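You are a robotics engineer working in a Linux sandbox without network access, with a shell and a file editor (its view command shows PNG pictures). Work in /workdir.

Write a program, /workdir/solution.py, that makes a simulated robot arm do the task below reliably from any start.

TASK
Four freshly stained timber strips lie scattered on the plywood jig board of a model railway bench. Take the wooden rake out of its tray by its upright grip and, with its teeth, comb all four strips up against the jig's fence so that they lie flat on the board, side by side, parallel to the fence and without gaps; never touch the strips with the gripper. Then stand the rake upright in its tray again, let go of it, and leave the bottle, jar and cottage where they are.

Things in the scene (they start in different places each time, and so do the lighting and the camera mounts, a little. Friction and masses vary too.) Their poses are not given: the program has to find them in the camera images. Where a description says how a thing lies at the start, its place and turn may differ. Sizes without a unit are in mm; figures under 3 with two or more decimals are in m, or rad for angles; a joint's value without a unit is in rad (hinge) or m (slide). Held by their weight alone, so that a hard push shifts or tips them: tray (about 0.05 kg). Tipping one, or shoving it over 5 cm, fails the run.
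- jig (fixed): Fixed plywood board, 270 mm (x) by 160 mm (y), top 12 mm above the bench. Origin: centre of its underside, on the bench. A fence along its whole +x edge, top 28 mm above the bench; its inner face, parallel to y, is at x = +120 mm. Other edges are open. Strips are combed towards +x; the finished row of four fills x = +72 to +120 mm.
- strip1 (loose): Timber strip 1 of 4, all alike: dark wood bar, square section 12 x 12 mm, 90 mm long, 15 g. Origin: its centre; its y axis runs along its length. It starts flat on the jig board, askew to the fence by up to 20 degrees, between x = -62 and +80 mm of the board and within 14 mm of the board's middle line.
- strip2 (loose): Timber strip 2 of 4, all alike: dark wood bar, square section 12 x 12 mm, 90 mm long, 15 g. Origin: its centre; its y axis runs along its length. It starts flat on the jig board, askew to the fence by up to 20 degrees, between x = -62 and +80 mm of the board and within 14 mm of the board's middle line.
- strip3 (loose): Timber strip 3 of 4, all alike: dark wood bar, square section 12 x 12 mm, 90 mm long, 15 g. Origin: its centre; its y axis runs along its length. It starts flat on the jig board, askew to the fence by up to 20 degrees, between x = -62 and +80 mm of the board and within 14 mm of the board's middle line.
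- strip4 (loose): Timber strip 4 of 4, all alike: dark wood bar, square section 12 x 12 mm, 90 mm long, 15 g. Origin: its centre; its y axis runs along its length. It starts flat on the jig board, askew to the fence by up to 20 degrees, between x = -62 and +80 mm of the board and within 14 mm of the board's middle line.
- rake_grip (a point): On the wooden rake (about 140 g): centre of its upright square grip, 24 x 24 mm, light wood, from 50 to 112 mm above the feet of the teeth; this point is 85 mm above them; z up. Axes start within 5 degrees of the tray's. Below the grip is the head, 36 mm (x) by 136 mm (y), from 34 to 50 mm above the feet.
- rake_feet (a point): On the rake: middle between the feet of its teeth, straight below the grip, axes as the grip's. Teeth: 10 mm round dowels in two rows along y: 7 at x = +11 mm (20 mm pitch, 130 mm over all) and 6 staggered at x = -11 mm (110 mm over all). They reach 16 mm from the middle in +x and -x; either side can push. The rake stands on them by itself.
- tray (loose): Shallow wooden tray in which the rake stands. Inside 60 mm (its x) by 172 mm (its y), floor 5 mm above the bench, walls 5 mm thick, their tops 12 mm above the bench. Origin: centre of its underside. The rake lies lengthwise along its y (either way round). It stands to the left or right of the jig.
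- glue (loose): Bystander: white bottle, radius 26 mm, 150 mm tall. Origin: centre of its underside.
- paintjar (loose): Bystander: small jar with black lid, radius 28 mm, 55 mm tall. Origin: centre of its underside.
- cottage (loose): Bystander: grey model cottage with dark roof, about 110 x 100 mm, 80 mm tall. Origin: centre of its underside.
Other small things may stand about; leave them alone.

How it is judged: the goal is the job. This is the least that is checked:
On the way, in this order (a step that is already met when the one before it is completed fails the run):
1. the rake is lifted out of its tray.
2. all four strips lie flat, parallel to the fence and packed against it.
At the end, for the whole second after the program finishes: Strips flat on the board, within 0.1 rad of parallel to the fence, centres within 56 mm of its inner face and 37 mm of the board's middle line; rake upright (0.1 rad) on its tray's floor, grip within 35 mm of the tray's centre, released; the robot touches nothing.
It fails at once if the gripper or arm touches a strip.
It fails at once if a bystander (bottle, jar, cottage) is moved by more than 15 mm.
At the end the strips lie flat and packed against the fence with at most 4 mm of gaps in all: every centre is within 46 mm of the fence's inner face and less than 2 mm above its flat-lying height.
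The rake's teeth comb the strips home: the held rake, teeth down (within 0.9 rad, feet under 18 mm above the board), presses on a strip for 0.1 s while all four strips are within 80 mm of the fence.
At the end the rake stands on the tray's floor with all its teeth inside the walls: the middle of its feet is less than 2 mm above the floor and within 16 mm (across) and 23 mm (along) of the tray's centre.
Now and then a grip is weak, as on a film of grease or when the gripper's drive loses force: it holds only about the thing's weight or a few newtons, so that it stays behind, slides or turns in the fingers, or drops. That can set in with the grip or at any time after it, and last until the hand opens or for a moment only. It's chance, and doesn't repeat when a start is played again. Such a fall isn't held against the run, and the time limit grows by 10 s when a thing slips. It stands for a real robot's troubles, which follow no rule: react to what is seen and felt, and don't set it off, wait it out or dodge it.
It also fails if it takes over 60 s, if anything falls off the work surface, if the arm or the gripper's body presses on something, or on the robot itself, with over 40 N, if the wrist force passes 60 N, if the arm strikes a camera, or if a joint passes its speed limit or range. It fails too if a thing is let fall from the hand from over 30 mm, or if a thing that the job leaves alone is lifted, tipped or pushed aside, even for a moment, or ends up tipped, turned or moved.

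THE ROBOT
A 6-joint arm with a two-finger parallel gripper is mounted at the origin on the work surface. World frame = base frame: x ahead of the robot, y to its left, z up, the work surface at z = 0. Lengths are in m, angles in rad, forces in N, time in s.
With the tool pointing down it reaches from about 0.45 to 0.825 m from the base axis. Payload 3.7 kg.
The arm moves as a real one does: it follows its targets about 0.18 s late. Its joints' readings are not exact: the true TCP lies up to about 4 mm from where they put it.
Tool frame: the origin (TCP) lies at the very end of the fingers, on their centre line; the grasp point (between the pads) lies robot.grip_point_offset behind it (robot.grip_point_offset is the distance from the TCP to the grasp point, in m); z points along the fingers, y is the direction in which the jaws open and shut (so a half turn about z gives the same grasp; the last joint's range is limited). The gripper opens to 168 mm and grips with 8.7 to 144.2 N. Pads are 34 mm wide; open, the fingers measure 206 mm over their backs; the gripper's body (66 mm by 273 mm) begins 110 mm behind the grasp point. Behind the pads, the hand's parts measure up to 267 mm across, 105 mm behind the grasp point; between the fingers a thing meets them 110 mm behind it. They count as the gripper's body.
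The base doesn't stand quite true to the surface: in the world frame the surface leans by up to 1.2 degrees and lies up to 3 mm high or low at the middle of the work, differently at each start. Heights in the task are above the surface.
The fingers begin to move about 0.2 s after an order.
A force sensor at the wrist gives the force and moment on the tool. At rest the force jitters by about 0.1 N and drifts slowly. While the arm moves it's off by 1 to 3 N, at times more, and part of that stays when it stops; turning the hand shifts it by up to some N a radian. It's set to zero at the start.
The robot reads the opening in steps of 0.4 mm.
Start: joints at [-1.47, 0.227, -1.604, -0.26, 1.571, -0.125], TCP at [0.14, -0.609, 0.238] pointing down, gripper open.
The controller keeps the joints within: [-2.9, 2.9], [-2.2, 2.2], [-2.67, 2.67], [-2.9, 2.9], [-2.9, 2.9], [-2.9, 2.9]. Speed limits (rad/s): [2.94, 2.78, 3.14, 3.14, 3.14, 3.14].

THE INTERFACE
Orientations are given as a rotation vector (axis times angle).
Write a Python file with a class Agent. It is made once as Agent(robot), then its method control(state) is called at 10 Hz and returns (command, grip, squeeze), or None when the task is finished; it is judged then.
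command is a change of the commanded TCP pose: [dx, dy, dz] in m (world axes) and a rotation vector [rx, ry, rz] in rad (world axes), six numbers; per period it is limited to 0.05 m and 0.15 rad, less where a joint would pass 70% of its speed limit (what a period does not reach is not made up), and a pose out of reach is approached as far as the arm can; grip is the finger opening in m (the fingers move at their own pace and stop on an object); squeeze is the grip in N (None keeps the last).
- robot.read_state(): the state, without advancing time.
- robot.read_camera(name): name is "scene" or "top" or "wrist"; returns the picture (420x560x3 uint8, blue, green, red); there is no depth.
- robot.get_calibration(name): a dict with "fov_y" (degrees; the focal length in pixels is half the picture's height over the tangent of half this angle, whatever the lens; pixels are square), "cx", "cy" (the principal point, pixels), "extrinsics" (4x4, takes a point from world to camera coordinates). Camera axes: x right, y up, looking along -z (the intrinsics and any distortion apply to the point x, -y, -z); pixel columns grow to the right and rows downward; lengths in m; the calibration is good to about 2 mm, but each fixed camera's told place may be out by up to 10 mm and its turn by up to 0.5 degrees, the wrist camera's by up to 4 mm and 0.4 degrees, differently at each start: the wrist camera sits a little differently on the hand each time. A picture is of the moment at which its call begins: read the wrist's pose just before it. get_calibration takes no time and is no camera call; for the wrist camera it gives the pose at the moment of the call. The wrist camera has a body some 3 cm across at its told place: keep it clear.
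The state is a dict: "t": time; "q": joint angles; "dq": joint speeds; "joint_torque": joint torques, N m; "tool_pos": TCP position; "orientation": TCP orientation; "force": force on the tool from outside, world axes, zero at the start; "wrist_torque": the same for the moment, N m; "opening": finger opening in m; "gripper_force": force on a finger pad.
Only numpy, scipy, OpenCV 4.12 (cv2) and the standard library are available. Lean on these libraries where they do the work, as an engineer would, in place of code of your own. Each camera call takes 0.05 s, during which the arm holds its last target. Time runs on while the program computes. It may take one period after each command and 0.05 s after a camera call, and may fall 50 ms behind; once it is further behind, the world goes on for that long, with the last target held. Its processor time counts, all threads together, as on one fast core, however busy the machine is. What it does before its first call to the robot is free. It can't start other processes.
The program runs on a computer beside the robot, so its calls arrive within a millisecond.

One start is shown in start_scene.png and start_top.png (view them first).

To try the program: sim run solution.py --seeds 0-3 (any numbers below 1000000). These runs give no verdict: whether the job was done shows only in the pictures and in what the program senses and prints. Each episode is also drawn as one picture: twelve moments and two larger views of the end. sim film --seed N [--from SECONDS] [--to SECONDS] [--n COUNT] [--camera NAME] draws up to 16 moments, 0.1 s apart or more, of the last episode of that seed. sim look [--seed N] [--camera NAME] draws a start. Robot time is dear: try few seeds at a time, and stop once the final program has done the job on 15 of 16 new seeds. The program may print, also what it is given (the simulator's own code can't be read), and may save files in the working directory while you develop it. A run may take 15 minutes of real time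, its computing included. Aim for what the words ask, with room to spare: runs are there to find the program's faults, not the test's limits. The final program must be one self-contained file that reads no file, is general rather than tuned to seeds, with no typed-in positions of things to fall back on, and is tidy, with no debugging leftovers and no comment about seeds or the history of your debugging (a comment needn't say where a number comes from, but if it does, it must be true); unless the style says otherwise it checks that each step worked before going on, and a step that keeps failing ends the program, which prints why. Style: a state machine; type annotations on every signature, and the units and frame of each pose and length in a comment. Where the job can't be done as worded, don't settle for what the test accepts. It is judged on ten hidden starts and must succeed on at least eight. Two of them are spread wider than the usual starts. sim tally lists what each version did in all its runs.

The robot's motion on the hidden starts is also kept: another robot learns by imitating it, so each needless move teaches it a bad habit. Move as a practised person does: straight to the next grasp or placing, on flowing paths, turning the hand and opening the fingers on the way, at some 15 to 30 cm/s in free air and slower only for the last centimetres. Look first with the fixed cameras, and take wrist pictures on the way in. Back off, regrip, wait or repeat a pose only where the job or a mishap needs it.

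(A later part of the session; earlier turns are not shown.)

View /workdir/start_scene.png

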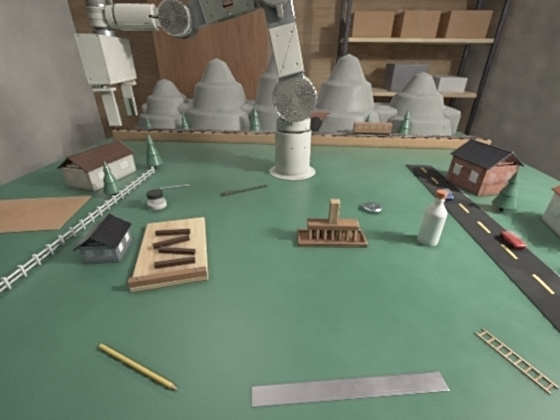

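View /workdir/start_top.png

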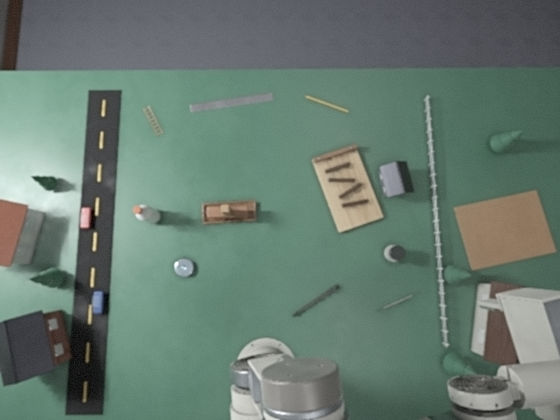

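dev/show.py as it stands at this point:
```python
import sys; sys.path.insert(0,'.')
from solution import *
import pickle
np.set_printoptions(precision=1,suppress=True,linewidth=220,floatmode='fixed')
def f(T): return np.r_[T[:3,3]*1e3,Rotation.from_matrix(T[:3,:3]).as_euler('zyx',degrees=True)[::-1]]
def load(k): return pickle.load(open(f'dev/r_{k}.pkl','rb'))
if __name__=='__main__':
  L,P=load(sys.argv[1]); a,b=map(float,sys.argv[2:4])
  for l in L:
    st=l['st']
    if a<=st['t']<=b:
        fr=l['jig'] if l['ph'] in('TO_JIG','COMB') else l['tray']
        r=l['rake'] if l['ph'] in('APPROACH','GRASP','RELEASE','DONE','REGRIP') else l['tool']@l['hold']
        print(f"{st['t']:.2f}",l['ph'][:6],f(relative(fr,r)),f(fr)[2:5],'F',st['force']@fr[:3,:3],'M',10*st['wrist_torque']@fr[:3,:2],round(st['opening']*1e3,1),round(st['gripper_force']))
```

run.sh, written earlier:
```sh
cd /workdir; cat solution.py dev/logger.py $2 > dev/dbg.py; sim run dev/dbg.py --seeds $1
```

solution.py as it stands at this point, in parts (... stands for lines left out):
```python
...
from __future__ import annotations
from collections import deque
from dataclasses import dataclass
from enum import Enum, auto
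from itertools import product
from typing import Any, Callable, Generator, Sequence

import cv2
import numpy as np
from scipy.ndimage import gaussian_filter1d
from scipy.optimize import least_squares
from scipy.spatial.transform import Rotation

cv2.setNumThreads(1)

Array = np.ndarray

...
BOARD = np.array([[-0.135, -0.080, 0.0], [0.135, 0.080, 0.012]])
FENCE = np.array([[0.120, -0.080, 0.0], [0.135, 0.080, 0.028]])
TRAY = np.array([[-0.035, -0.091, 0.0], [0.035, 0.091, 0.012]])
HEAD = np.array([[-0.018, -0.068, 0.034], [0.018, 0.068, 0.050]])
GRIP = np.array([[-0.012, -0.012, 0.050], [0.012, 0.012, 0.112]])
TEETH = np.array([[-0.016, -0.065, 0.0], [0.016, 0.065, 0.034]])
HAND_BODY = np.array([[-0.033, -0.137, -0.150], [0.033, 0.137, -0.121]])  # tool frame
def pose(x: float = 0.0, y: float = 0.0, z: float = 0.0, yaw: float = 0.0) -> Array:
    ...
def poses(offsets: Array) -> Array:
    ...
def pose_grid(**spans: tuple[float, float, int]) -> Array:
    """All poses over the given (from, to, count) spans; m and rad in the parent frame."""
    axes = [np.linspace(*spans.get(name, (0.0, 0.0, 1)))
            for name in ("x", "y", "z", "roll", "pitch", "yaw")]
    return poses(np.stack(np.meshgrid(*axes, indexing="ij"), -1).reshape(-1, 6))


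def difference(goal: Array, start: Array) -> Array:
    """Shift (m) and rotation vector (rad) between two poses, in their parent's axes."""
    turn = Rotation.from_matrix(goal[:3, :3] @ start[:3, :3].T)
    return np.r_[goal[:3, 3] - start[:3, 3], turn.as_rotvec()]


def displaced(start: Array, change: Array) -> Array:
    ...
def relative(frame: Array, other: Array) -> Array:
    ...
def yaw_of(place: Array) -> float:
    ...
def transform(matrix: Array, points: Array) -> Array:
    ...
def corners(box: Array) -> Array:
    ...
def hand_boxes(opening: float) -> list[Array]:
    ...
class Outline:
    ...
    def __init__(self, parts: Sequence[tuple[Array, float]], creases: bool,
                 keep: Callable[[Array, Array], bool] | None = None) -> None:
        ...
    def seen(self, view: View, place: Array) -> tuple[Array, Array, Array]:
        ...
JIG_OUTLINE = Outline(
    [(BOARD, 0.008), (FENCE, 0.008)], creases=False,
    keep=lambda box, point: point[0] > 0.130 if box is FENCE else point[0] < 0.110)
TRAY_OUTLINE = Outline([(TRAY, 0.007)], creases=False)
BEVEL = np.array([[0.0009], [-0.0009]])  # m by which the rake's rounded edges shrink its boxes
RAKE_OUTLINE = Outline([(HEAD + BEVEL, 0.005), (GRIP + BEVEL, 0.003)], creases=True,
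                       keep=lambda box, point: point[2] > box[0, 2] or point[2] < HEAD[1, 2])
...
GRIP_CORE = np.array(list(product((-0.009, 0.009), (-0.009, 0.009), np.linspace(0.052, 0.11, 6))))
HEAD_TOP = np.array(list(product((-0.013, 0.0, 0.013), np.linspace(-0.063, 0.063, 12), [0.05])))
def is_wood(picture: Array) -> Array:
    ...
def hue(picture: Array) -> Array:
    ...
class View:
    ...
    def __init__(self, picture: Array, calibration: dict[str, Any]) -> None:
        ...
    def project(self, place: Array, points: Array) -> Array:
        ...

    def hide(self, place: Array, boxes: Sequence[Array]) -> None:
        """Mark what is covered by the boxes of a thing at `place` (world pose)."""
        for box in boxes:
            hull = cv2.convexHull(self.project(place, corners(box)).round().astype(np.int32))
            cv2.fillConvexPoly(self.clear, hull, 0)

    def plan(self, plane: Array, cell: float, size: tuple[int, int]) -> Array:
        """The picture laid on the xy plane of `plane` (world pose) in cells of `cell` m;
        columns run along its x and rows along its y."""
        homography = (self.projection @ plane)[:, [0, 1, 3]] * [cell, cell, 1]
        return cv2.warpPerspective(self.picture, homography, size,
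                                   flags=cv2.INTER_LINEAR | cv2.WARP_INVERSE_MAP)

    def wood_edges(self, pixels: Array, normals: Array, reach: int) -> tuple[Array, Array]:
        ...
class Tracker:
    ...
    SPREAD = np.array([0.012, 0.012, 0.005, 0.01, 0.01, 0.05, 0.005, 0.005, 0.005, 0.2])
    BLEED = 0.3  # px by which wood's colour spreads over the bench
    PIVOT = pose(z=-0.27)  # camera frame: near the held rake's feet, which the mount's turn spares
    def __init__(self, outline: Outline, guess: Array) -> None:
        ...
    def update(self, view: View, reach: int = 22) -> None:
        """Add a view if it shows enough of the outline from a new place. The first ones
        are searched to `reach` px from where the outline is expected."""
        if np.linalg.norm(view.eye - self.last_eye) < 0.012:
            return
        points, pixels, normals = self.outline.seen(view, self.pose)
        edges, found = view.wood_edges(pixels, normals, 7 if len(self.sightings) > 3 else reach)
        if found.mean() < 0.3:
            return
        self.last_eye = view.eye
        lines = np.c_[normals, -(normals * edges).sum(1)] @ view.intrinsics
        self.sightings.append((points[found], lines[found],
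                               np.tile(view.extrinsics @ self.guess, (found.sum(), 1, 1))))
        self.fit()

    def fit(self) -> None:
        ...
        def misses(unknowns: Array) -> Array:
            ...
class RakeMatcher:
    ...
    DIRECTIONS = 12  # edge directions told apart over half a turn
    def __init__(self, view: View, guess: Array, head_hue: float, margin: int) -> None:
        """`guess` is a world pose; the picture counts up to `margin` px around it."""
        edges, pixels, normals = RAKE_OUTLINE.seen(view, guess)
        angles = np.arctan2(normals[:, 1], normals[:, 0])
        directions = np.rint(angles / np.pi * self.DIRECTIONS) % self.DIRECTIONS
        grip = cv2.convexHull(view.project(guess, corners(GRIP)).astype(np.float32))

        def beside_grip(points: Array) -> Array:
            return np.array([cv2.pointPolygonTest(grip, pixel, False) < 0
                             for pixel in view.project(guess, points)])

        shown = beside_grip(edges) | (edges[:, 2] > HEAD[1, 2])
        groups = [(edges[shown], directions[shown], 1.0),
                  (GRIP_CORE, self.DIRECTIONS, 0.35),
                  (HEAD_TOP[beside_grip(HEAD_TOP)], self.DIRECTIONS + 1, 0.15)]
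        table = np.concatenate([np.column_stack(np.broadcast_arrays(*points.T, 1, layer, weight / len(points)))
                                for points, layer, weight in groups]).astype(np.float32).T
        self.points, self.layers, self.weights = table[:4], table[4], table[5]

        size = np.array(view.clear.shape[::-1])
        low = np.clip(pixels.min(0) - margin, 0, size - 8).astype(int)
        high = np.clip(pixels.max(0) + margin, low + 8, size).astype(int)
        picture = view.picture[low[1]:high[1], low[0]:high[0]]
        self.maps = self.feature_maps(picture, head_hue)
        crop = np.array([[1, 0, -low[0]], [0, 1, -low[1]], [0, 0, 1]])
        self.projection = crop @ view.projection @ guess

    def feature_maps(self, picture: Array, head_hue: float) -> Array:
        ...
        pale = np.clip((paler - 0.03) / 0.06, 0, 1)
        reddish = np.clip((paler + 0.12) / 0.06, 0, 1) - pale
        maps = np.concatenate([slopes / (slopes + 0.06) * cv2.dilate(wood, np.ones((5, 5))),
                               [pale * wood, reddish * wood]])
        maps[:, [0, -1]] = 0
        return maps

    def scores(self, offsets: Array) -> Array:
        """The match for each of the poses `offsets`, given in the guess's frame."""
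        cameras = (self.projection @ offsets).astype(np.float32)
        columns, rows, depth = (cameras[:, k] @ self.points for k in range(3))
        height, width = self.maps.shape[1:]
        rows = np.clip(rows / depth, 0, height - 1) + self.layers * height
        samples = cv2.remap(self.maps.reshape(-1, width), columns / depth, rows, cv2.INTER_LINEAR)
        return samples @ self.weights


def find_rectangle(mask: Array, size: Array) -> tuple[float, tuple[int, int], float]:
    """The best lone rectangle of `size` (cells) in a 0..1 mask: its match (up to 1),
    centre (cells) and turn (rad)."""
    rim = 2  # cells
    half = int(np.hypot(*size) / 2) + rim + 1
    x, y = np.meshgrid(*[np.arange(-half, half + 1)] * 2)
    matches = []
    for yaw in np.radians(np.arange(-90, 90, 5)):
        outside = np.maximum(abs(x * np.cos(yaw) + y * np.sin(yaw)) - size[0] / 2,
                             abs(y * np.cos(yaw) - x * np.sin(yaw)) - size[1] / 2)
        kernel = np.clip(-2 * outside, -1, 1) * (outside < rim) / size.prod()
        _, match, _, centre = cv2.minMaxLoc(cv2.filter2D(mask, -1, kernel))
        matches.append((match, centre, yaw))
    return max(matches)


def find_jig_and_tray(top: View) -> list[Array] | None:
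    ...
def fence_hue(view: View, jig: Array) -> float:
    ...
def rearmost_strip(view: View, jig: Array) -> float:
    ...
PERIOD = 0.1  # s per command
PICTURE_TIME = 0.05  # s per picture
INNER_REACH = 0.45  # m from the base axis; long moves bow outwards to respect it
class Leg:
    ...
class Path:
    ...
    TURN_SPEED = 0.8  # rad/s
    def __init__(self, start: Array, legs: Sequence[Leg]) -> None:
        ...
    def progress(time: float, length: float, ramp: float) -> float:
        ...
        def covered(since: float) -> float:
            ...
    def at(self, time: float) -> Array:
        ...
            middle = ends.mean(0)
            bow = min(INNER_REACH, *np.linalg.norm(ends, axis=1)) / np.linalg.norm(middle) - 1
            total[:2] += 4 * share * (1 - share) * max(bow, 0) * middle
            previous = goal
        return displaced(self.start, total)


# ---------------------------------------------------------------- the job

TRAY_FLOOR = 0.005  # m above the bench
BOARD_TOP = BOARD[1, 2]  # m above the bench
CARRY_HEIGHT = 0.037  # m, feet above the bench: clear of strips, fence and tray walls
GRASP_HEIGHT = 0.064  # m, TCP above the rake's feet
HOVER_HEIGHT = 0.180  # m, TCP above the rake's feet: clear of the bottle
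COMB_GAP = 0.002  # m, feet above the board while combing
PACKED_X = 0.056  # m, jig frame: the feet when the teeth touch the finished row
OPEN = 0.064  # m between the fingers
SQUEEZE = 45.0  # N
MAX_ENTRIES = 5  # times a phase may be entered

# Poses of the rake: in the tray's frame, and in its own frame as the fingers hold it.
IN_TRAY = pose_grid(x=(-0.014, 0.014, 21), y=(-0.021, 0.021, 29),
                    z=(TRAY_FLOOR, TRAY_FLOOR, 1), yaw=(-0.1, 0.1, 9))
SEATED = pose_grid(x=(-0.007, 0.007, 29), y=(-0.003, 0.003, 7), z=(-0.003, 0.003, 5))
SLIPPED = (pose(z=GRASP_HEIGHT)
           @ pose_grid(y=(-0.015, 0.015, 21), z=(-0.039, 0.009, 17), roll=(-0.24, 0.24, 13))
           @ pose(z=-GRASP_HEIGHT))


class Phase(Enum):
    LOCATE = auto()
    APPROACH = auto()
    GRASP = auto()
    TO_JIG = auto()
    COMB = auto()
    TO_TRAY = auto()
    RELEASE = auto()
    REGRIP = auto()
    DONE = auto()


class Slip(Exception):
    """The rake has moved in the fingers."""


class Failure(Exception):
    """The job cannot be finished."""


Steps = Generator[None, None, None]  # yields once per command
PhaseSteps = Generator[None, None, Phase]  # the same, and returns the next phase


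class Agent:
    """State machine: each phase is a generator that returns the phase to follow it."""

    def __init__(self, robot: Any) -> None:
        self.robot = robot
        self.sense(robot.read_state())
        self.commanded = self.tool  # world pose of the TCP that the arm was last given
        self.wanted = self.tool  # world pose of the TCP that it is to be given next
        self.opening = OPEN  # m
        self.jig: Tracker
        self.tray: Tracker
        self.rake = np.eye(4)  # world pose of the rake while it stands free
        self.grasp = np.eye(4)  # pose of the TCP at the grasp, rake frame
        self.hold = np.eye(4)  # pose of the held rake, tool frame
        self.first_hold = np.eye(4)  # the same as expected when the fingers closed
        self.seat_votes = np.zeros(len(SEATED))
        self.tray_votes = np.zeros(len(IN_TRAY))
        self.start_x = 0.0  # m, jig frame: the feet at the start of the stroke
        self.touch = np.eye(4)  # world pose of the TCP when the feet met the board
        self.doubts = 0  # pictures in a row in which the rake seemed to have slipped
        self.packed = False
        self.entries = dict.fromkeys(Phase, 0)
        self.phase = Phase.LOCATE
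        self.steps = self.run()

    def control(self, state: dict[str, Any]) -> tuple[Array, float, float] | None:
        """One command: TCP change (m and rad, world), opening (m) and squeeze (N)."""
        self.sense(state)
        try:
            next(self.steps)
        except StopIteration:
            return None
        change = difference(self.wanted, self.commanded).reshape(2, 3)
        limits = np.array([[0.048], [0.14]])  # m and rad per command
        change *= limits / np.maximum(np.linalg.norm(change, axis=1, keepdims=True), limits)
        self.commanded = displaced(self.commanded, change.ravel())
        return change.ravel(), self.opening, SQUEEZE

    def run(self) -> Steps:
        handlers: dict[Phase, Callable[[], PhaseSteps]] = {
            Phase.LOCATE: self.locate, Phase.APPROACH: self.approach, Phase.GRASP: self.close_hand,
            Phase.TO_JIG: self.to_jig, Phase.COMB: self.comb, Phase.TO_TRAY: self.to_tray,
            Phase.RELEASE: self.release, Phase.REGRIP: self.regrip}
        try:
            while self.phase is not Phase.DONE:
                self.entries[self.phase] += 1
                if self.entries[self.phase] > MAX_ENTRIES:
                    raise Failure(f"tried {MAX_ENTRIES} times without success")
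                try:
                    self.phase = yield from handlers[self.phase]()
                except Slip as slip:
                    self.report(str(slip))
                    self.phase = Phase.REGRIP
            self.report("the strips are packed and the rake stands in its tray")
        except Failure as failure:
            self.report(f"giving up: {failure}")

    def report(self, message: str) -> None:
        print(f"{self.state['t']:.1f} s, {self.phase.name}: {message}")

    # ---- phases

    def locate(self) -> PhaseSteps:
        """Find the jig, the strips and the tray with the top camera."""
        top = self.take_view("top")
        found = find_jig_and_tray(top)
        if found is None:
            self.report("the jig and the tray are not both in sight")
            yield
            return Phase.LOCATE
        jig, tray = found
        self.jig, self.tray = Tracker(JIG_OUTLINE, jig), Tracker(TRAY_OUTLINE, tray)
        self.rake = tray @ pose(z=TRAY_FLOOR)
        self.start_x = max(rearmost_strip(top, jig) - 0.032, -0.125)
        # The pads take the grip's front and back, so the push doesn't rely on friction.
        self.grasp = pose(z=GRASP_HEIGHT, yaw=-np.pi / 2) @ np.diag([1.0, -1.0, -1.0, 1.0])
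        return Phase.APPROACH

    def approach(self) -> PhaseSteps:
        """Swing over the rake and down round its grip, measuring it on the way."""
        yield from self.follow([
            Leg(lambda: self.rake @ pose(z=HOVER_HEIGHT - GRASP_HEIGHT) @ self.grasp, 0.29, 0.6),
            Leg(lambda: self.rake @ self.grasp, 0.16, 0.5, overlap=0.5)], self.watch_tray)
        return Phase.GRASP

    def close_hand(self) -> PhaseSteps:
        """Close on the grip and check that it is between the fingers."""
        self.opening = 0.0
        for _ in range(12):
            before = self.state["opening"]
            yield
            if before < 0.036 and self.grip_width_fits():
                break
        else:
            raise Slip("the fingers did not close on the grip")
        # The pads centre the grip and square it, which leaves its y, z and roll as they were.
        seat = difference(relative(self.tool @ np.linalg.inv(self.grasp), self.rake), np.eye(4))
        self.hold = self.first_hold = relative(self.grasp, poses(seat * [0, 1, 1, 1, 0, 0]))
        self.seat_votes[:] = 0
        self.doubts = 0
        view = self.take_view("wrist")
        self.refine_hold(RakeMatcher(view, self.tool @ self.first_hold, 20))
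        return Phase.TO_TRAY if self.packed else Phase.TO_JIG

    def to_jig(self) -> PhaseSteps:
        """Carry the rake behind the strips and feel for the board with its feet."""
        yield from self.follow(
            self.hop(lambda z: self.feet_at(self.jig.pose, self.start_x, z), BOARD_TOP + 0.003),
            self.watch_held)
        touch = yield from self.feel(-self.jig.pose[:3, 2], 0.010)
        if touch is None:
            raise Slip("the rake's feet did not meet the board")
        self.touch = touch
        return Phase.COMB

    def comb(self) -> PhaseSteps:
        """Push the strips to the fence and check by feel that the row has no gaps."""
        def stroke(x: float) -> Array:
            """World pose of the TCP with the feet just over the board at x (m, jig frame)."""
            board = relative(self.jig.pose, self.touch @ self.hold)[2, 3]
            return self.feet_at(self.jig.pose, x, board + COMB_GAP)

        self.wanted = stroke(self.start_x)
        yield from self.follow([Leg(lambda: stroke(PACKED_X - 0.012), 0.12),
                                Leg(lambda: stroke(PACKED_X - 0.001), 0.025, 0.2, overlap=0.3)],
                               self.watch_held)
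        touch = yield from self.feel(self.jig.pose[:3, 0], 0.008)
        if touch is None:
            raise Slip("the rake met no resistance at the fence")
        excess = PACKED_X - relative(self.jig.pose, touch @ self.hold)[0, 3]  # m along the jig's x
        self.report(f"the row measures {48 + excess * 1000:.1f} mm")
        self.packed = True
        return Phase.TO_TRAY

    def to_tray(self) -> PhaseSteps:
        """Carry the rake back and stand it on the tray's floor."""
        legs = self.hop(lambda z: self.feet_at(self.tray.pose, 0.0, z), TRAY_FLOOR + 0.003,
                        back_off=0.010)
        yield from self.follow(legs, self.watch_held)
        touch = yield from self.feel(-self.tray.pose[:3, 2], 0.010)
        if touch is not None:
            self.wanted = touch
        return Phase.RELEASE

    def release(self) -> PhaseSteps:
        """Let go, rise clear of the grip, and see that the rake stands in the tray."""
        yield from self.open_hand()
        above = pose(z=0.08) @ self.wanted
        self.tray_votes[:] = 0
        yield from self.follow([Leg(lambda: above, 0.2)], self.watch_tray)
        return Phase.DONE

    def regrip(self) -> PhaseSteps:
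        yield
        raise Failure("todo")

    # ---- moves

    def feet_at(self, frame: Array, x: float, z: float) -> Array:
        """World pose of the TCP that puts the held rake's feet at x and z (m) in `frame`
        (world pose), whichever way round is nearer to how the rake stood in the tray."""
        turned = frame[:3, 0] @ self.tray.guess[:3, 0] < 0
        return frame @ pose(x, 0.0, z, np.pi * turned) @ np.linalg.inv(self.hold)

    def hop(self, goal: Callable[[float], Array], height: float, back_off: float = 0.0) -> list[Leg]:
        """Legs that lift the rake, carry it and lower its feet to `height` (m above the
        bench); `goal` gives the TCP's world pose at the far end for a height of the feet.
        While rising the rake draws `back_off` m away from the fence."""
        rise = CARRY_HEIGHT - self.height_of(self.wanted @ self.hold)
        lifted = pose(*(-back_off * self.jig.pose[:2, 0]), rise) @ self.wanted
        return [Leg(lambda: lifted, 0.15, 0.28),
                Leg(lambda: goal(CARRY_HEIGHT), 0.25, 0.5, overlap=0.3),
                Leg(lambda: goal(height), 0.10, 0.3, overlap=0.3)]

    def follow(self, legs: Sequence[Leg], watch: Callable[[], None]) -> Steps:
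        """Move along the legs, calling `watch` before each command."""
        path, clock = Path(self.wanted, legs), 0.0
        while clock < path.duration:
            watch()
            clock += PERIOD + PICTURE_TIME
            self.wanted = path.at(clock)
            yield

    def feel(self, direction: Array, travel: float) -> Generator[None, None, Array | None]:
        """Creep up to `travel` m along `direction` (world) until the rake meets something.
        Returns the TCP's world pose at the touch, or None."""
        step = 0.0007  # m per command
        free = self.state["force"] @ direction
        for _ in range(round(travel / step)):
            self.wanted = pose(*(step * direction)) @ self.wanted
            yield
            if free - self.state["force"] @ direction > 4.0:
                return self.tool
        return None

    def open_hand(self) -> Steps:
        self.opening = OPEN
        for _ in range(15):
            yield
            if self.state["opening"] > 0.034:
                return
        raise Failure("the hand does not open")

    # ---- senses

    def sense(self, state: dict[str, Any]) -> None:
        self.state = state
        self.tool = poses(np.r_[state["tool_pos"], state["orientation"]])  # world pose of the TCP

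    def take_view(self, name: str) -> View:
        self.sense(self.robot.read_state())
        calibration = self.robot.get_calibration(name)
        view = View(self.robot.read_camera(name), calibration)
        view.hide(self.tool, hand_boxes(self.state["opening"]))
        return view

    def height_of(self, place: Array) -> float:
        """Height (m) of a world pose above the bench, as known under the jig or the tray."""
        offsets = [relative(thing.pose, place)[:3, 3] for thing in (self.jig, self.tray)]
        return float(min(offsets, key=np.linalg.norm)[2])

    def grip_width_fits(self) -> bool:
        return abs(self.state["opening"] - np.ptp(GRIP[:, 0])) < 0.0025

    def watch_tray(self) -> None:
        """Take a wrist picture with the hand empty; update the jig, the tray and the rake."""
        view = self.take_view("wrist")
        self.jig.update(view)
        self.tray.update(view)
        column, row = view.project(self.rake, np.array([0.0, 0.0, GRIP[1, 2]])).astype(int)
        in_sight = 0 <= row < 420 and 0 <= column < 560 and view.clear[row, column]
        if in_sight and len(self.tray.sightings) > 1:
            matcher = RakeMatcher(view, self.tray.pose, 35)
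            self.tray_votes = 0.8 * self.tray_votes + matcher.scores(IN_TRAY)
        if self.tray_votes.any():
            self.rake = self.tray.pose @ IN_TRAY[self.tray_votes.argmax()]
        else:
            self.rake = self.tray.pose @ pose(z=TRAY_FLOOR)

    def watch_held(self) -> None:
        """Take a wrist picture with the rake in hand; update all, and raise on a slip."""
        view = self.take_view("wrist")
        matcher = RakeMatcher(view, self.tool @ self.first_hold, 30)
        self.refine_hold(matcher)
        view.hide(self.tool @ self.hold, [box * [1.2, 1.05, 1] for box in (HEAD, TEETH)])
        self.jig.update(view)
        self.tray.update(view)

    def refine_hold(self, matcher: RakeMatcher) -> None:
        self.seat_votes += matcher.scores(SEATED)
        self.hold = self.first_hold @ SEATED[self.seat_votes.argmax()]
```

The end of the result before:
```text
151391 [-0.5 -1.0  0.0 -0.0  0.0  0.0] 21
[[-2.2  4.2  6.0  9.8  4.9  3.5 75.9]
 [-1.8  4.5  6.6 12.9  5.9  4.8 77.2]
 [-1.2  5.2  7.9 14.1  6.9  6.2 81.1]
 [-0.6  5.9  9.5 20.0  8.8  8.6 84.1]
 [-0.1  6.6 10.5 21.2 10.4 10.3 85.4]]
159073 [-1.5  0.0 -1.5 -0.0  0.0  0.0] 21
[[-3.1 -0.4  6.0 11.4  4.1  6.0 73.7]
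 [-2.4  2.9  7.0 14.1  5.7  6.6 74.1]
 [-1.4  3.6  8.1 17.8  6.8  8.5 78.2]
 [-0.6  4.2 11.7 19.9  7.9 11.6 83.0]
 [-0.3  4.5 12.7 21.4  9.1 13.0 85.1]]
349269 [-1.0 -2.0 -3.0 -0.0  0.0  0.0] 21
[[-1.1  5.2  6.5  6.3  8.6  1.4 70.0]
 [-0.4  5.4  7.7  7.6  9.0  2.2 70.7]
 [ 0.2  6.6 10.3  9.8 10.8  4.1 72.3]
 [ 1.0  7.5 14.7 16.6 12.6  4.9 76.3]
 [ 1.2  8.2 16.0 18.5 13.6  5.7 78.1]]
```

```bash
cd /workdir; cat dev/p1.py dev/p2.py > solution.py; python3 - <<'E'
s=open('solution.py').read()
s=s.replace("import least_squares","import differential_evolution, least_squares").replace("found.mean() < 0.3","found.mean() < 0.25")
s=s.replace('''        self.projection = crop @ view.projection @ guess
''','''        self.projection = crop @ view.projection  # world m to px in the maps
''').replace('''    def scores(self, offsets: Array) -> Array:
        """The match for each of the poses `offsets`, given in the guess's frame."""
        cameras = (self.projection @ offsets)''','''    def scores(self, places: Array) -> Array:
        """The match for each of the world poses `places`; about 0.8 for a true one."""
        cameras = (self.projection @ places)''')
s=s.replace('''def find_rectangle(''','''def fit_rake(matchers: Sequence[RakeMatcher], guess: Array, spread: Sequence[float]) -> tuple[Array, float]:
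    """The rake's world pose that best matches the views, and its score. It is sought
    within `spread` (x, y, z in m; roll, pitch, yaw in rad) of `guess` (world pose),
    in the guess's axes about its grip. In doubt the rake is taken to be upright."""
    def places(offsets: Array) -> Array:
        return guess @ about_grip(poses(offsets.T))

    def cost(offsets: Array) -> Array:
        tried = places(offsets)
        tilt = np.hypot(tried[:, 0, 2], tried[:, 1, 2])  # rad
        return 0.4 * np.minimum(tilt, 0.1) - np.mean([m.scores(tried) for m in matchers], axis=0)

    best = differential_evolution(cost, [(-limit, limit) for limit in spread], x0=np.zeros(6),
                                  popsize=30, maxiter=50, tol=0.002, polish=False,
                                  vectorized=True, updating="deferred")
    return places(best.x), -best.fun


def find_rectangle(''')
s=s.replace('''def difference(''','''def about_grip(offsets: Array) -> Array:
    """Poses in the rake's frame, from shifts and turns about the middle of its grip."""
    middle = GRIP[:, 2].mean()  # m above the feet
    return pose(z=middle) @ offsets @ pose(z=-middle)


def difference(''')
s=s[:s.index('# ---------------------------------------------------------------- the job')]+'''# ---------------------------------------------------------------- the job

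TRAY_FLOOR = 0.005  # m above the bench
BOARD_TOP = BOARD[1, 2]  # m above the bench
CARRY_HEIGHT = 0.036  # m, feet above the bench: clear of strips, fence and tray walls
GRASP_HEIGHT = 0.062  # m, TCP above the rake's feet
HOVER_HEIGHT = 0.180  # m, TCP above the rake's feet: clear of the bottle
COMB_GAP = 0.002  # m, feet above the board while combing
PACKED_X = 0.056  # m, jig frame: the feet when the teeth touch the finished row
REAR_X = -0.124  # m, jig frame: the feet at the start of the longest stroke
TOUCH_UP_X = 0.020  # m, jig frame: the feet at the start of a stroke that tightens the row
ROW_TOLERANCE = 0.003  # m by which the row's felt width may differ from four strips'
OPEN = 0.064  # m between the fingers
SQUEEZE = 45.0  # N
TOUCH_FORCE = 4.0  # N
BLOCKED_FORCE = 14.0  # N
RAKE_SEEN = 0.6  # least matching score at which the rake counts as seen
MAX_STROKES = 3
MAX_ENTRIES = 6  # times a phase may be entered

# The TCP's pose in the rake's frame. The pads take the grip's front and back, so that the
# push on the strips does not rely on friction.
GRASP = pose(z=GRASP_HEIGHT, yaw=-np.pi / 2) @ np.diag([1.0, -1.0, -1.0, 1.0])
HOVER = pose(z=HOVER_HEIGHT - GRASP_HEIGHT) @ GRASP

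# Poses in which the rake is looked for. IN_TRAY is in the tray's frame, the others are
# in the frame in which the rake is expected.
IN_TRAY = pose_grid(x=(-0.014, 0.014, 21), y=(-0.021, 0.021, 29),
                    z=(TRAY_FLOOR, TRAY_FLOOR, 1), yaw=(-0.1, 0.1, 9))
SEATED = pose_grid(x=(-0.005, 0.005, 21), y=(-0.004, 0.004, 9), z=(-0.0045, 0.0045, 7))
SLIPPED = about_grip(pose_grid(y=(-0.009, 0.009, 19), z=(-0.018, 0.012, 16), roll=(-0.12, 0.12, 9)))
DROPPED = pose_grid(x=(-0.08, 0.08, 41), y=(-0.12, 0.12, 61), yaw=(-0.5, 0.5, 11))


class Phase(Enum):
    LOCATE = auto()
    APPROACH = auto()
    GRASP = auto()
    TO_JIG = auto()
    COMB = auto()
    TO_TRAY = auto()
    RELEASE = auto()
    REGRIP = auto()
    SEARCH = auto()
    DONE = auto()


class Mishap(Exception):
    """The rake has slipped or is caught, and has to be taken anew."""


class Failure(Exception):
    """The job cannot be finished."""


Steps = Generator[None, None, None]  # yields once per command
PhaseSteps = Generator[None, None, Phase]  # the same, and returns the next phase


class Agent:
    """State machine: each phase is a generator that returns the phase to follow it."""

    jig: Tracker
    tray: Tracker

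    def __init__(self, robot: Any) -> None:
        self.robot = robot
        self.sense(robot.read_state())
        self.forces: deque[Array] = deque(maxlen=11)  # N, world: the latest wrist forces
        self.commanded = self.tool  # world pose of the TCP that the arm was last given
        self.wanted = self.tool  # world pose of the TCP that it is to be given next
        self.opening = OPEN  # m
        self.head_hue = 0.4  # of the wood of the rake's head and the tray
        self.rake = np.eye(4)  # world pose of the rake when last seen
        self.hold = np.eye(4)  # pose of the held rake, tool frame
        self.first_hold = np.eye(4)  # the same, as expected when the fingers closed
        self.tray_votes = np.zeros(len(IN_TRAY))
        self.seat_votes = np.zeros(len(SEATED))
        self.slip_evidence = 0.0
        self.height_doubt = 0.0025  # m by which the held rake's feet may be lower than thought
        self.start_x = REAR_X  # m, jig frame: the feet at the start of the next stroke
        self.touch = np.eye(4)  # world pose of the TCP when the feet met the board
        self.strokes = 0
        self.packed = False
        self.phase = Phase.LOCATE
        self.steps = self.run()

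    def control(self, state: dict[str, Any]) -> tuple[Array, float, float] | None:
        """One command: TCP change (m and rad, world), opening (m) and squeeze (N)."""
        self.sense(state)
        self.forces.append(state["force"])
        try:
            next(self.steps)
        except StopIteration:
            return None
        change = difference(self.wanted, self.commanded).reshape(2, 3)
        limits = np.array([[0.048], [0.14]])  # m and rad per command
        change *= limits / np.maximum(np.linalg.norm(change, axis=1, keepdims=True), limits)
        self.commanded = displaced(self.commanded, change.ravel())
        return change.ravel(), self.opening, SQUEEZE

    def run(self) -> Steps:
        """Go from phase to phase until the job is done or has failed."""
        handlers: dict[Phase, Callable[[], PhaseSteps]] = {
            Phase.LOCATE: self.locate, Phase.APPROACH: self.approach, Phase.GRASP: self.grasp,
            Phase.TO_JIG: self.to_jig, Phase.COMB: self.comb, Phase.TO_TRAY: self.to_tray,
            Phase.RELEASE: self.release, Phase.REGRIP: self.regrip, Phase.SEARCH: self.search}
        entries = dict.fromkeys(Phase, 0)
        try:
            while self.phase is not Phase.DONE:
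                entries[self.phase] += 1
                if entries[self.phase] > MAX_ENTRIES:
                    raise Failure(f"tried {MAX_ENTRIES} times without success")
                try:
                    self.phase = yield from handlers[self.phase]()
                except Mishap as mishap:
                    self.report(str(mishap))
                    self.replan_stroke()
                    self.phase = Phase.REGRIP
            self.report("the strips are packed and the rake stands in its tray")
        except Failure as failure:
            self.report(f"giving up: {failure}")

    def report(self, message: str) -> None:
        print(f"{self.state['t']:.1f} s, {self.phase.name}: {message}")

    def combing_is_over(self) -> bool:
        return self.packed or self.strokes >= MAX_STROKES

    def replan_stroke(self) -> None:
        """Choose where to comb from after a mishap, which may have disturbed the strips."""
        x, y = relative(self.jig.pose, self.rake)[:2, 3]  # m, jig frame
        over_board = abs(y) < BOARD[1, 1] + TEETH[1, 1]
        if self.phase is Phase.COMB:
            self.start_x = float(np.clip(x - 0.012, REAR_X, TOUCH_UP_X))
        elif self.phase is Phase.TO_JIG and over_board and x > self.start_x + 0.010:
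            self.start_x = REAR_X
        elif self.phase is Phase.TO_TRAY and over_board and self.packed:
            self.start_x, self.packed, self.strokes = TOUCH_UP_X, False, 0

    # ---- phases

    def locate(self) -> PhaseSteps:
        """Find the jig, the strips and the tray with the top camera."""
        top = self.take_view("top")
        found = find_jig_and_tray(top)
        if found is None:
            self.report("the jig and the tray are not both in sight")
            yield
            return Phase.LOCATE
        jig, tray = found
        self.jig, self.tray = Tracker(JIG_OUTLINE, jig), Tracker(TRAY_OUTLINE, tray)
        self.rake = self.tray.pose @ pose(z=TRAY_FLOOR)
        self.start_x = max(rearmost_strip(top, jig) - TEETH[1, 0] - 0.015, REAR_X)
        return Phase.APPROACH

    def approach(self) -> PhaseSteps:
        """Swing over the rake and down round its grip, measuring it on the way."""
        yield from self.follow([Leg(lambda: self.rake @ HOVER, 0.29, 0.6),
                                Leg(lambda: self.rake @ GRASP, 0.16, 0.5, overlap=0.5)],
                               self.watch_tray)
        if not self.rake_is_in_tray():
            self.report("the rake is not seen in the tray")
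            return Phase.SEARCH
        return Phase.GRASP

    def grasp(self) -> PhaseSteps:
        """Close on the grip, check its width, and see how it sits in the fingers."""
        self.opening = 0.0
        for _ in range(12):
            nearly_shut = self.state["opening"] < 0.030
            yield
            if nearly_shut and self.grip_width_fits():
                break
        else:
            raise Mishap("the fingers did not close on the grip")
        # The pads centre the grip and square it, but leave its y, z and roll as they were.
        seat = difference(GRASP @ relative(self.tool, self.rake), np.eye(4))
        self.first_hold = relative(GRASP, poses(seat * [0, 1, 1, 1, 0, 0]))
        self.seat_votes[:] = 0
        self.slip_evidence = 0.0
        self.refine_hold(self.held_matcher(self.take_view("wrist")))
        return Phase.TO_TRAY if self.combing_is_over() else Phase.TO_JIG

    def to_jig(self) -> PhaseSteps:
        """Carry the rake behind the strips and feel for the board with its feet."""
        touch = yield from self.carry(self.jig, self.start_x, BOARD_TOP)
        if touch is None:
            raise Mishap("the rake's feet did not meet the board firmly")
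        self.touch = touch
        return Phase.COMB

    def comb(self) -> PhaseSteps:
        """Push the strips to the fence, and check by feel that the row has no gaps."""
        def stroke(x: float) -> Array:
            """World pose of the TCP with the feet just over the board at x (m, jig frame)."""
            board = relative(self.jig.pose, self.touch @ self.hold)[2, 3]  # m, jig frame
            return self.feet_at(self.jig, x, board + COMB_GAP)

        self.wanted = stroke(self.start_x)
        yield from self.follow([Leg(lambda: stroke(PACKED_X - 0.012), 0.12),
                                Leg(lambda: stroke(PACKED_X - 0.001), 0.025, 0.2, overlap=0.3)],
                               self.watch_held)
        touch = yield from self.feel(self.jig.pose[:3, 0], 0.008)
        self.strokes += 1
        if touch is None:
            self.report("no firm stop at the fence: a weak grip, or a strip is missing")
            self.start_x = REAR_X
            return Phase.REGRIP
        excess = PACKED_X - relative(self.jig.pose, touch @ self.hold)[0, 3]  # m, jig's x
        self.packed = abs(excess) < ROW_TOLERANCE
        self.start_x = TOUCH_UP_X
        self.report(f"the row's width differs from four strips' by {excess * 1000:+.1f} mm")
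        return Phase.TO_TRAY if self.combing_is_over() else Phase.TO_JIG

    def to_tray(self) -> PhaseSteps:
        """Carry the rake back and stand it on the tray's floor."""
        touch = yield from self.carry(self.tray, 0.0, TRAY_FLOOR)
        if touch is None:
            raise Mishap("the rake's feet did not meet the tray's floor firmly")
        self.wanted = touch
        return Phase.RELEASE

    def release(self) -> PhaseSteps:
        """Let go, rise clear of the grip, and see that the rake stands in the tray."""
        yield from self.open_hand()
        above = pose(z=0.08) @ self.wanted  # world pose of the TCP
        self.tray_votes[:] = 0
        yield from self.follow([Leg(lambda: above, 0.2)], self.watch_tray)
        if not self.rake_is_in_tray():
            self.report("the rake is not seen upright in the tray")
            return Phase.SEARCH
        if not self.packed:
            raise Failure(f"the row is not tight after {self.strokes} strokes")
        return Phase.DONE

    def regrip(self) -> PhaseSteps:
        """Stop, stand the rake on what is below it, let go and move to its grip again."""
        for _ in range(3):
            yield
        if self.state["opening"] < 0.015 or self.opening > 0:
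            return Phase.SEARCH
        self.rake = self.tool @ np.linalg.inv(GRASP) @ pose(z=-0.015)
        if self.refit_rake(deque(), (0.012, 0.03, 0.03, 0.5, 0.2, 0.1)):
            fall = self.clearance(self.rake)  # m
            if fall > 0.006:
                touch = yield from self.feel(np.array([0.0, 0.0, -1.0]), fall, speed=0.014)
                self.wanted = self.wanted if touch is None else touch
        yield from self.open_hand()
        yield
        self.rake = self.tool @ np.linalg.inv(GRASP) @ pose(z=-0.015)
        if not self.refit_rake(deque(), (0.02, 0.035, 0.03, 0.35, 0.25, 0.2)):
            return Phase.SEARCH
        return (yield from self.retake([Leg(lambda: self.rake @ GRASP, 0.08)]))

    def search(self) -> PhaseSteps:
        """Look for the rake from above the place where it was last seen, and go for it."""
        self.opening = OPEN
        bench = self.rake[2, 3] - self.height_of(self.rake)  # m, world z
        spot = pose(*self.rake[:2, 3], bench + TRAY_FLOOR, yaw_of(self.rake))  # world pose
        risen = pose(z=(spot @ HOVER)[2, 3] - self.wanted[2, 3]) @ self.wanted  # world pose
        yield from self.follow([Leg(lambda: risen, 0.2),
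                                Leg(lambda: spot @ pose(y=0.04) @ HOVER, 0.2, overlap=0.3)],
                               self.watch_bench)
        yield
        matcher = RakeMatcher(self.take_view("wrist"), spot, self.head_hue, 150)
        self.rake = spot @ DROPPED[matcher.scores(spot @ DROPPED).argmax()]
        if not self.refit_rake(deque(), (0.012, 0.015, 0.02, 0.3, 0.2, 0.15)):
            raise Failure("the rake is not seen standing; it may have toppled")
        return (yield from self.retake([Leg(lambda: self.rake @ HOVER, 0.2),
                                        Leg(lambda: self.rake @ GRASP, 0.12, overlap=0.3)]))

    # ---- moves

    def feet_at(self, thing: Tracker, x: float, z: float) -> Array:
        """World pose of the TCP that puts the held rake's feet at x and z (m) in a thing's
        frame, whichever way round is nearer to how the rake stood in the tray."""
        turned = thing.pose[:3, 0] @ self.tray.pose[:3, 0] < 0
        return thing.pose @ pose(x, 0.0, z, np.pi * turned) @ np.linalg.inv(self.hold)

    def carry(self, thing: Tracker, x: float, z: float) -> Generator[None, None, Array | None]:
        """Lift the rake, carry it over and stand it at x and z (m) in a thing's frame.
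        Returns the TCP's world pose at the touch, or None."""
        held = self.wanted @ self.hold  # world pose of the rake
        at_row = np.linalg.norm(relative(self.jig.pose, held)[:2, 3] - [PACKED_X, 0]) < 0.02
        back = -0.010 * at_row * self.jig.pose[:2, 0]  # m, world: frees the teeth as they rise
        lifted = pose(*back, CARRY_HEIGHT - self.height_of(held)) @ self.wanted  # world pose
        yield from self.follow([
            Leg(lambda: lifted, 0.15, 0.28),
            Leg(lambda: self.feet_at(thing, x, CARRY_HEIGHT), 0.22, 0.5, overlap=0.3),
            Leg(lambda: self.feet_at(thing, x, z + self.height_doubt), 0.10, 0.3, overlap=0.3),
        ], self.watch_held)
        return (yield from self.feel(-thing.pose[:3, 2], 2 * self.height_doubt + 0.005))

    def retake(self, legs: Sequence[Leg]) -> PhaseSteps:
        """Follow the legs to the free rake's grip, unless it has ended where it belongs."""
        offset = difference(relative(self.tray.pose, self.rake), pose(z=TRAY_FLOOR))  # tray frame
        if self.combing_is_over() and np.all(abs(offset) < [0.008, 0.016, 0.007, 0.04, 0.06, 0.09]):
            return Phase.RELEASE
        self.height_doubt = 0.008
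        matchers: deque[RakeMatcher] = deque(maxlen=3)
        yield from self.follow(
            legs, lambda: self.refit_rake(matchers, (0.004, 0.005, 0.006, 0.06, 0.04, 0.05)))
        return Phase.GRASP

    def follow(self, legs: Sequence[Leg], watch: Callable[[], object]) -> Steps:
        """Move along the legs; `watch` takes a picture before each command."""
        path, clock = Path(self.wanted, legs), 0.0
        while clock < path.duration:
            watch()
            push = self.contact_force()  # N, world
            if clock > 0.3 and np.linalg.norm(push) > BLOCKED_FORCE:
                self.wanted = pose(*(0.002 * push / np.linalg.norm(push))) @ self.tool
                raise Mishap("something is in the way")
            clock += PERIOD + PICTURE_TIME
            self.wanted = path.at(clock)
            yield

    def feel(self, direction: Array, travel: float,
             speed: float = 0.008) -> Generator[None, None, Array | None]:
        """Creep at `speed` m/s up to `travel` m along `direction` (world) until the rake
        meets something. Returns the TCP's world pose at the touch, or None."""
        free = np.median(self.forces, axis=0)  # N, world
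        for _ in range(round(travel / (speed * PERIOD))):
            self.wanted = pose(*(speed * PERIOD * direction)) @ self.wanted
            yield
            if (free - self.state["force"]) @ direction > TOUCH_FORCE:
                return self.tool
        return None

    def open_hand(self) -> Steps:
        """Open until the pads are clear of the grip."""
        self.opening = OPEN
        for _ in range(15):
            yield
            if self.state["opening"] > 0.033:
                return
        raise Failure("the hand does not open")

    # ---- senses

    def sense(self, state: dict[str, Any]) -> None:
        self.state = state
        self.tool = poses(np.r_[state["tool_pos"], state["orientation"]])  # world pose of the TCP

    def take_view(self, name: str) -> View:
        self.sense(self.robot.read_state())
        calibration = self.robot.get_calibration(name)
        view = View(self.robot.read_camera(name), calibration)
        view.hide(self.tool, hand_boxes(self.state["opening"]))
        return view

    def contact_force(self) -> Array:
        """Wrist force (N, world) less the load and drift of the last second or so."""
        return self.state["force"] - np.median(self.forces, axis=0)

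    def grip_width_fits(self) -> bool:
        return abs(self.state["opening"] - np.ptp(GRIP[:, 0])) < 0.002

    def rake_is_in_tray(self) -> bool:
        return self.tray_votes.max() > RAKE_SEEN

    def height_of(self, place: Array) -> float:
        """Height (m) of a world pose above the bench, as known at the jig or the tray."""
        offsets = [relative(thing.pose, place)[:3, 3] for thing in (self.jig, self.tray)]
        return float(min(offsets, key=np.linalg.norm)[2])

    def clearance(self, rake: Array) -> float:
        """Gap (m) between the feet of a rake at `rake` (world pose) and bench, jig or tray."""
        feet = np.array(list(product(TEETH[:, 0], np.linspace(*TEETH[:, 1], 14), [0.0])))
        gaps = [self.height_of(rake) - abs(rake[2, 1]) * TEETH[1, 1]]
        for thing, box in ((self.jig, BOARD), (self.jig, FENCE), (self.tray, TRAY)):
            points = transform(relative(thing.pose, rake), feet)  # m, the thing's frame
            over = np.all((points > box[0])[:, :2] & (points < box[1])[:, :2], axis=1)
            gaps.extend(points[over, 2] - box[1, 2])
        return float(min(gaps))

    def watch_bench(self) -> View:
        """Take a wrist picture with the hand empty; update the jig and the tray."""
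        view = self.take_view("wrist")
        self.jig.update(view)
        self.tray.update(view)
        return view

    def watch_tray(self) -> None:
        """The same, and update the rake's place in the tray."""
        view = self.watch_bench()
        if len(self.tray.sightings) > 1 and view.shows(self.rake, GRIP.mean(0) + [0, 0.01, 0]):
            floor = view.plan(self.tray.pose @ pose(-0.028, -0.084, TRAY_FLOOR), 0.004, (15, 15))
            self.head_hue = float(np.median(hue(floor)))
            matcher = RakeMatcher(view, self.tray.pose, self.head_hue, 35)
            weight = 0.25 if self.tray_votes.any() else 1.0
            self.tray_votes += weight * (matcher.scores(self.tray.pose @ IN_TRAY) - self.tray_votes)
        seat = IN_TRAY[self.tray_votes.argmax()] if self.rake_is_in_tray() else pose(z=TRAY_FLOOR)
        self.rake = self.tray.pose @ seat

    def watch_held(self) -> None:
        """Take a wrist picture with the rake in hand; check the grip and update all."""
        view = self.take_view("wrist")
        matcher = self.held_matcher(view)
        if not self.grip_width_fits() or self.has_slipped(view, matcher):
            raise Mishap("the rake has slipped in the fingers")
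        self.refine_hold(matcher)
        self.rake = self.tool @ self.hold
        view.hide(self.rake, [box * [1.2, 1.05, 1] for box in (HEAD, TEETH)])
        self.jig.update(view)
        self.tray.update(view)

    def held_matcher(self, view: View) -> RakeMatcher:
        return RakeMatcher(view, self.tool @ self.first_hold, self.head_hue, 25)

    def refine_hold(self, matcher: RakeMatcher) -> None:
        """Correct the held rake's x and y. Its z is better known from where it stood."""
        self.seat_votes += matcher.scores(self.tool @ self.first_hold @ SEATED)
        self.hold = self.first_hold @ pose(*SEATED[self.seat_votes.argmax(), :2, 3])

    def has_slipped(self, view: View, matcher: RakeMatcher) -> bool:
        """Whether the latest pictures show the rake elsewhere than it sat in the fingers."""
        seat = self.tool @ self.first_hold @ SEATED[self.seat_votes.argmax()]  # world pose
        marks = np.array([HEAD[0], GRIP[0], GRIP[1]])  # m, rake frame
        moved = marks @ SLIPPED[:, :3, :3].transpose(0, 2, 1) + SLIPPED[:, None, :3, 3]
        shifts = view.project(seat, moved) - view.project(seat, marks)  # px
        unmoved = np.linalg.norm(shifts, axis=2).max(1) < 2.5
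        scores = matcher.scores(seat @ SLIPPED)
        lead = scores[~unmoved].max() - scores[unmoved].max()
        self.slip_evidence = max(self.slip_evidence + lead - 0.025, 0.0)
        return self.slip_evidence > 0.035 or scores[unmoved].max() < RAKE_SEEN

    def refit_rake(self, matchers: deque[RakeMatcher], spread: Sequence[float]) -> bool:
        """Add a wrist picture to `matchers` and fit the rake within `spread` (m and rad,
        its own axes) of its last pose. Returns whether it was seen."""
        matchers.append(RakeMatcher(self.take_view("wrist"), self.rake, self.head_hue, 70))
        place, score = fit_rake(matchers, self.rake, spread)
        if score > RAKE_SEEN:
            self.rake = place
        return score > RAKE_SEEN
'''
s=s.replace('''    def plan(self''','''    def shows(self, place: Array, point: Array) -> bool:
        """Whether a point (m, own frame) of a thing at `place` (world pose) is in sight."""
        column, row = np.clip(self.project(place, point), 0, np.array(self.clear.shape[::-1]) - 1)
        return bool(self.clear[int(row), int(column)])

    def plan(self''')
open('solution.py','w').write(s)
E
cat > dev/ev.py <<'E'
# per run: grasp / touch numbers, and a sheet of the row (wrist at the press, scene at the end) and of the rake at the end
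from show import *
import re
keys=re.findall(r'seed (\d+): (?:(?!\nseed).)*?key (\d+)',open('dev/out.txt').read(),re.S); ims=[]
for sd,k in keys:
    L,P=load(k); W=[p for p in P if p['n']=='wrist']; C=[l for l in L if l['ph']=='COMB']; e=L[-1]
    if C:
        z=[f(relative(e['jig'],l['tool']@l['hold']))[2] for l in C]
        print(sd,k,'jig',f(e['jig'])[[0,1,2,5]],'tray',f(e['tray'])[[0,1,2,5]],'hold',f(GRASP@C[0]['hold'])[:3],'touch %.1f'%f(relative(C[0]['jig'],C[0]['touch']@C[0]['hold']))[2],
          'traymove',f(relative([l for l in L if l['ph']=='GRASP'][0]['tray'],e['tray']))[[0,1,5]],'q3 %.2f q6 %.2f'%(min(l['st']['q'][2] for l in L),max(l['st']['q'][5] for l in L)))
    T=[p for a,p in zip(W,W[1:]) if p['ph']=='TO_TRAY' and a['ph']=='COMB'] or W; p=T[-1]
    a=View(p['im'],p['cal']).plan(p['jig']@pose(.05,-.09,.024),.0006,(160,300))
    b=View(P[-2]['im'],P[-2]['cal']).plan(e['jig']@pose(-.02,-.105,.024),.0007,(270,300))
    c=cv2.resize(W[-1]['im'][105:330,185:335],(200,300))
    o=cv2.convertScaleAbs(np.hstack([a,b,c]),alpha=1.25); cv2.putText(o,sd,(3,20),0,.7,(0,0,255),2); ims.append(o)
while len(ims)%3: ims.append(ims[0]*0)
cv2.imwrite('dev/a.png',np.vstack([np.hstack(ims[i:i+3]) for i in range(0,len(ims),3)]))
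E
sed -i 's/--seeds $1/--seeds $1 | tee dev\/out.txt/' dev/run.sh; sh dev/run.sh 0-5; python3 dev/ev.py
```

View /workdir/dev/a.png

```text
seed 0: ran (16.45 s, 0.05 s of it while the program computed)
  peaks (forces smoothed over 0.04 s; joint_speed as a share of its limit): {'wrist_N': 15.74, 'joint_speed': 0.27}
  printed:
    10.6 s, COMB: the row's width differs from four strips' by +0.5 mm
    15.1 s, DONE: the strips are packed and the rake stands in its tray
    key 220830
seed 1: ran (17.7 s)
  peaks (forces smoothed over 0.04 s; joint_speed as a share of its limit): {'wrist_N': 11.81, 'joint_speed': 0.26}
  printed:
    11.8 s, COMB: the row's width differs from four strips' by -1.7 mm
    16.3 s, DONE: the strips are packed and the rake stands in its tray
    key 15209
seed 2: stopped at 19.40 s: the program stopped with an error, or used up its computing time (19.4 s)
  peaks (forces smoothed over 0.04 s; joint_speed as a share of its limit): {'wrist_N': 9.74, 'joint_speed': 0.31}
  printed:
    Traceback (most recent call last):
      File "/workdir/dev/dbg.py", line 921, in control
        pickle.dump((s.log,s.robot.pics),open(f'/workdir/dev/r_{s.key}.pkl','wb')); print('key',s.key); return None
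        ~~~~~~~~~~~^^^^^^^^^^^^^^^^^^^^^^^^^^^^^^^^^^^^^^^^^^^^^^^^^^^^^^^^^^^^^^^
    OSError: [Errno 27] File too large
    4.8 s, TO_JIG: the rake has slipped in the fingers
    14.0 s, COMB: the row's width differs from four strips' by +0.4 mm
    19.3 s, DONE: the strips are packed and the rake stands in its tray
seed 3: ran (15.6 s)
  peaks (forces smoothed over 0.04 s; joint_speed as a share of its limit): {'wrist_N': 12.65, 'joint_speed': 0.28}
  printed:
    10.4 s, COMB: the row's width differs from four strips' by -0.1 mm
    14.2 s, DONE: the strips are packed and the rake stands in its tray
    key 151391
seed 4: ran (17.55 s)
  peaks (forces smoothed over 0.04 s; joint_speed as a share of its limit): {'wrist_N': 15.15, 'joint_speed': 0.3}
  printed:
    10.9 s, COMB: the row's width differs from four strips' by -1.1 mm
    16.1 s, DONE: the strips are packed and the rake stands in its tray
    key 78733
seed 5: ran (17.45 s)
  peaks (forces smoothed over 0.04 s; joint_speed as a share of its limit): {'wrist_N': 7.89, 'joint_speed': 0.3}
  printed:
    11.3 s, COMB: the row's width differs from four strips' by -1.8 mm
    16.1 s, DONE: the strips are packed and the rake stands in its tray
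    key 159073
seed 0 drawn, picture: /workdir/pics/film_21_0.png
seed 1 drawn, picture: /workdir/pics/film_21_1.png
seed 2 drawn, picture: /workdir/pics/film_21_2.png
seed 3 drawn, picture: /workdir/pics/film_21_3.png
seed 4 drawn, picture: /workdir/pics/film_21_4.png
seed 5 drawn, picture: /workdir/pics/film_21_5.png
6 run
0 220830 jig [454.8 222.2   4.5 -21.9] tray [ 658.0 -190.9    1.5   10.2] hold [-1.0  1.4 -0.8] touch 14.6 traymove [ 0.7 -0.2  0.0] q3 -2.43 q6 2.38
1 15209 jig [ 613.8 -120.3   -3.0   20.4] tray [553.6 256.3  -2.9  -4.4] hold [ 3.0  1.5 -1.1] touch 13.8 traymove [0.2 0.6 0.2] q3 -2.19 q6 2.03
3 151391 jig [ 496.2 -169.6   -3.5    3.6] tray [612.9  43.1  -1.4 -15.7] hold [ 0.0  3.5 -1.3] touch 13.0 traymove [0.3 0.6 0.2] q3 -2.52 q6 1.87
4 78733 jig [463.0 258.5  -3.0 -19.1] tray [ 473.9 -236.4    1.8  -14.9] hold [ 0.0  3.7 -1.4] touch 9.3 traymove [0.1 0.1 0.0] q3 -2.42 q6 2.38
5 159073 jig [ 600.7 -203.2   -8.4   -9.7] tray [564.7 182.8   0.6 -20.7] hold [-1.0  2.1 -1.0] touch 11.2 traymove [-0.0  0.5  0.3] q3 -2.19 q6 2.12
```

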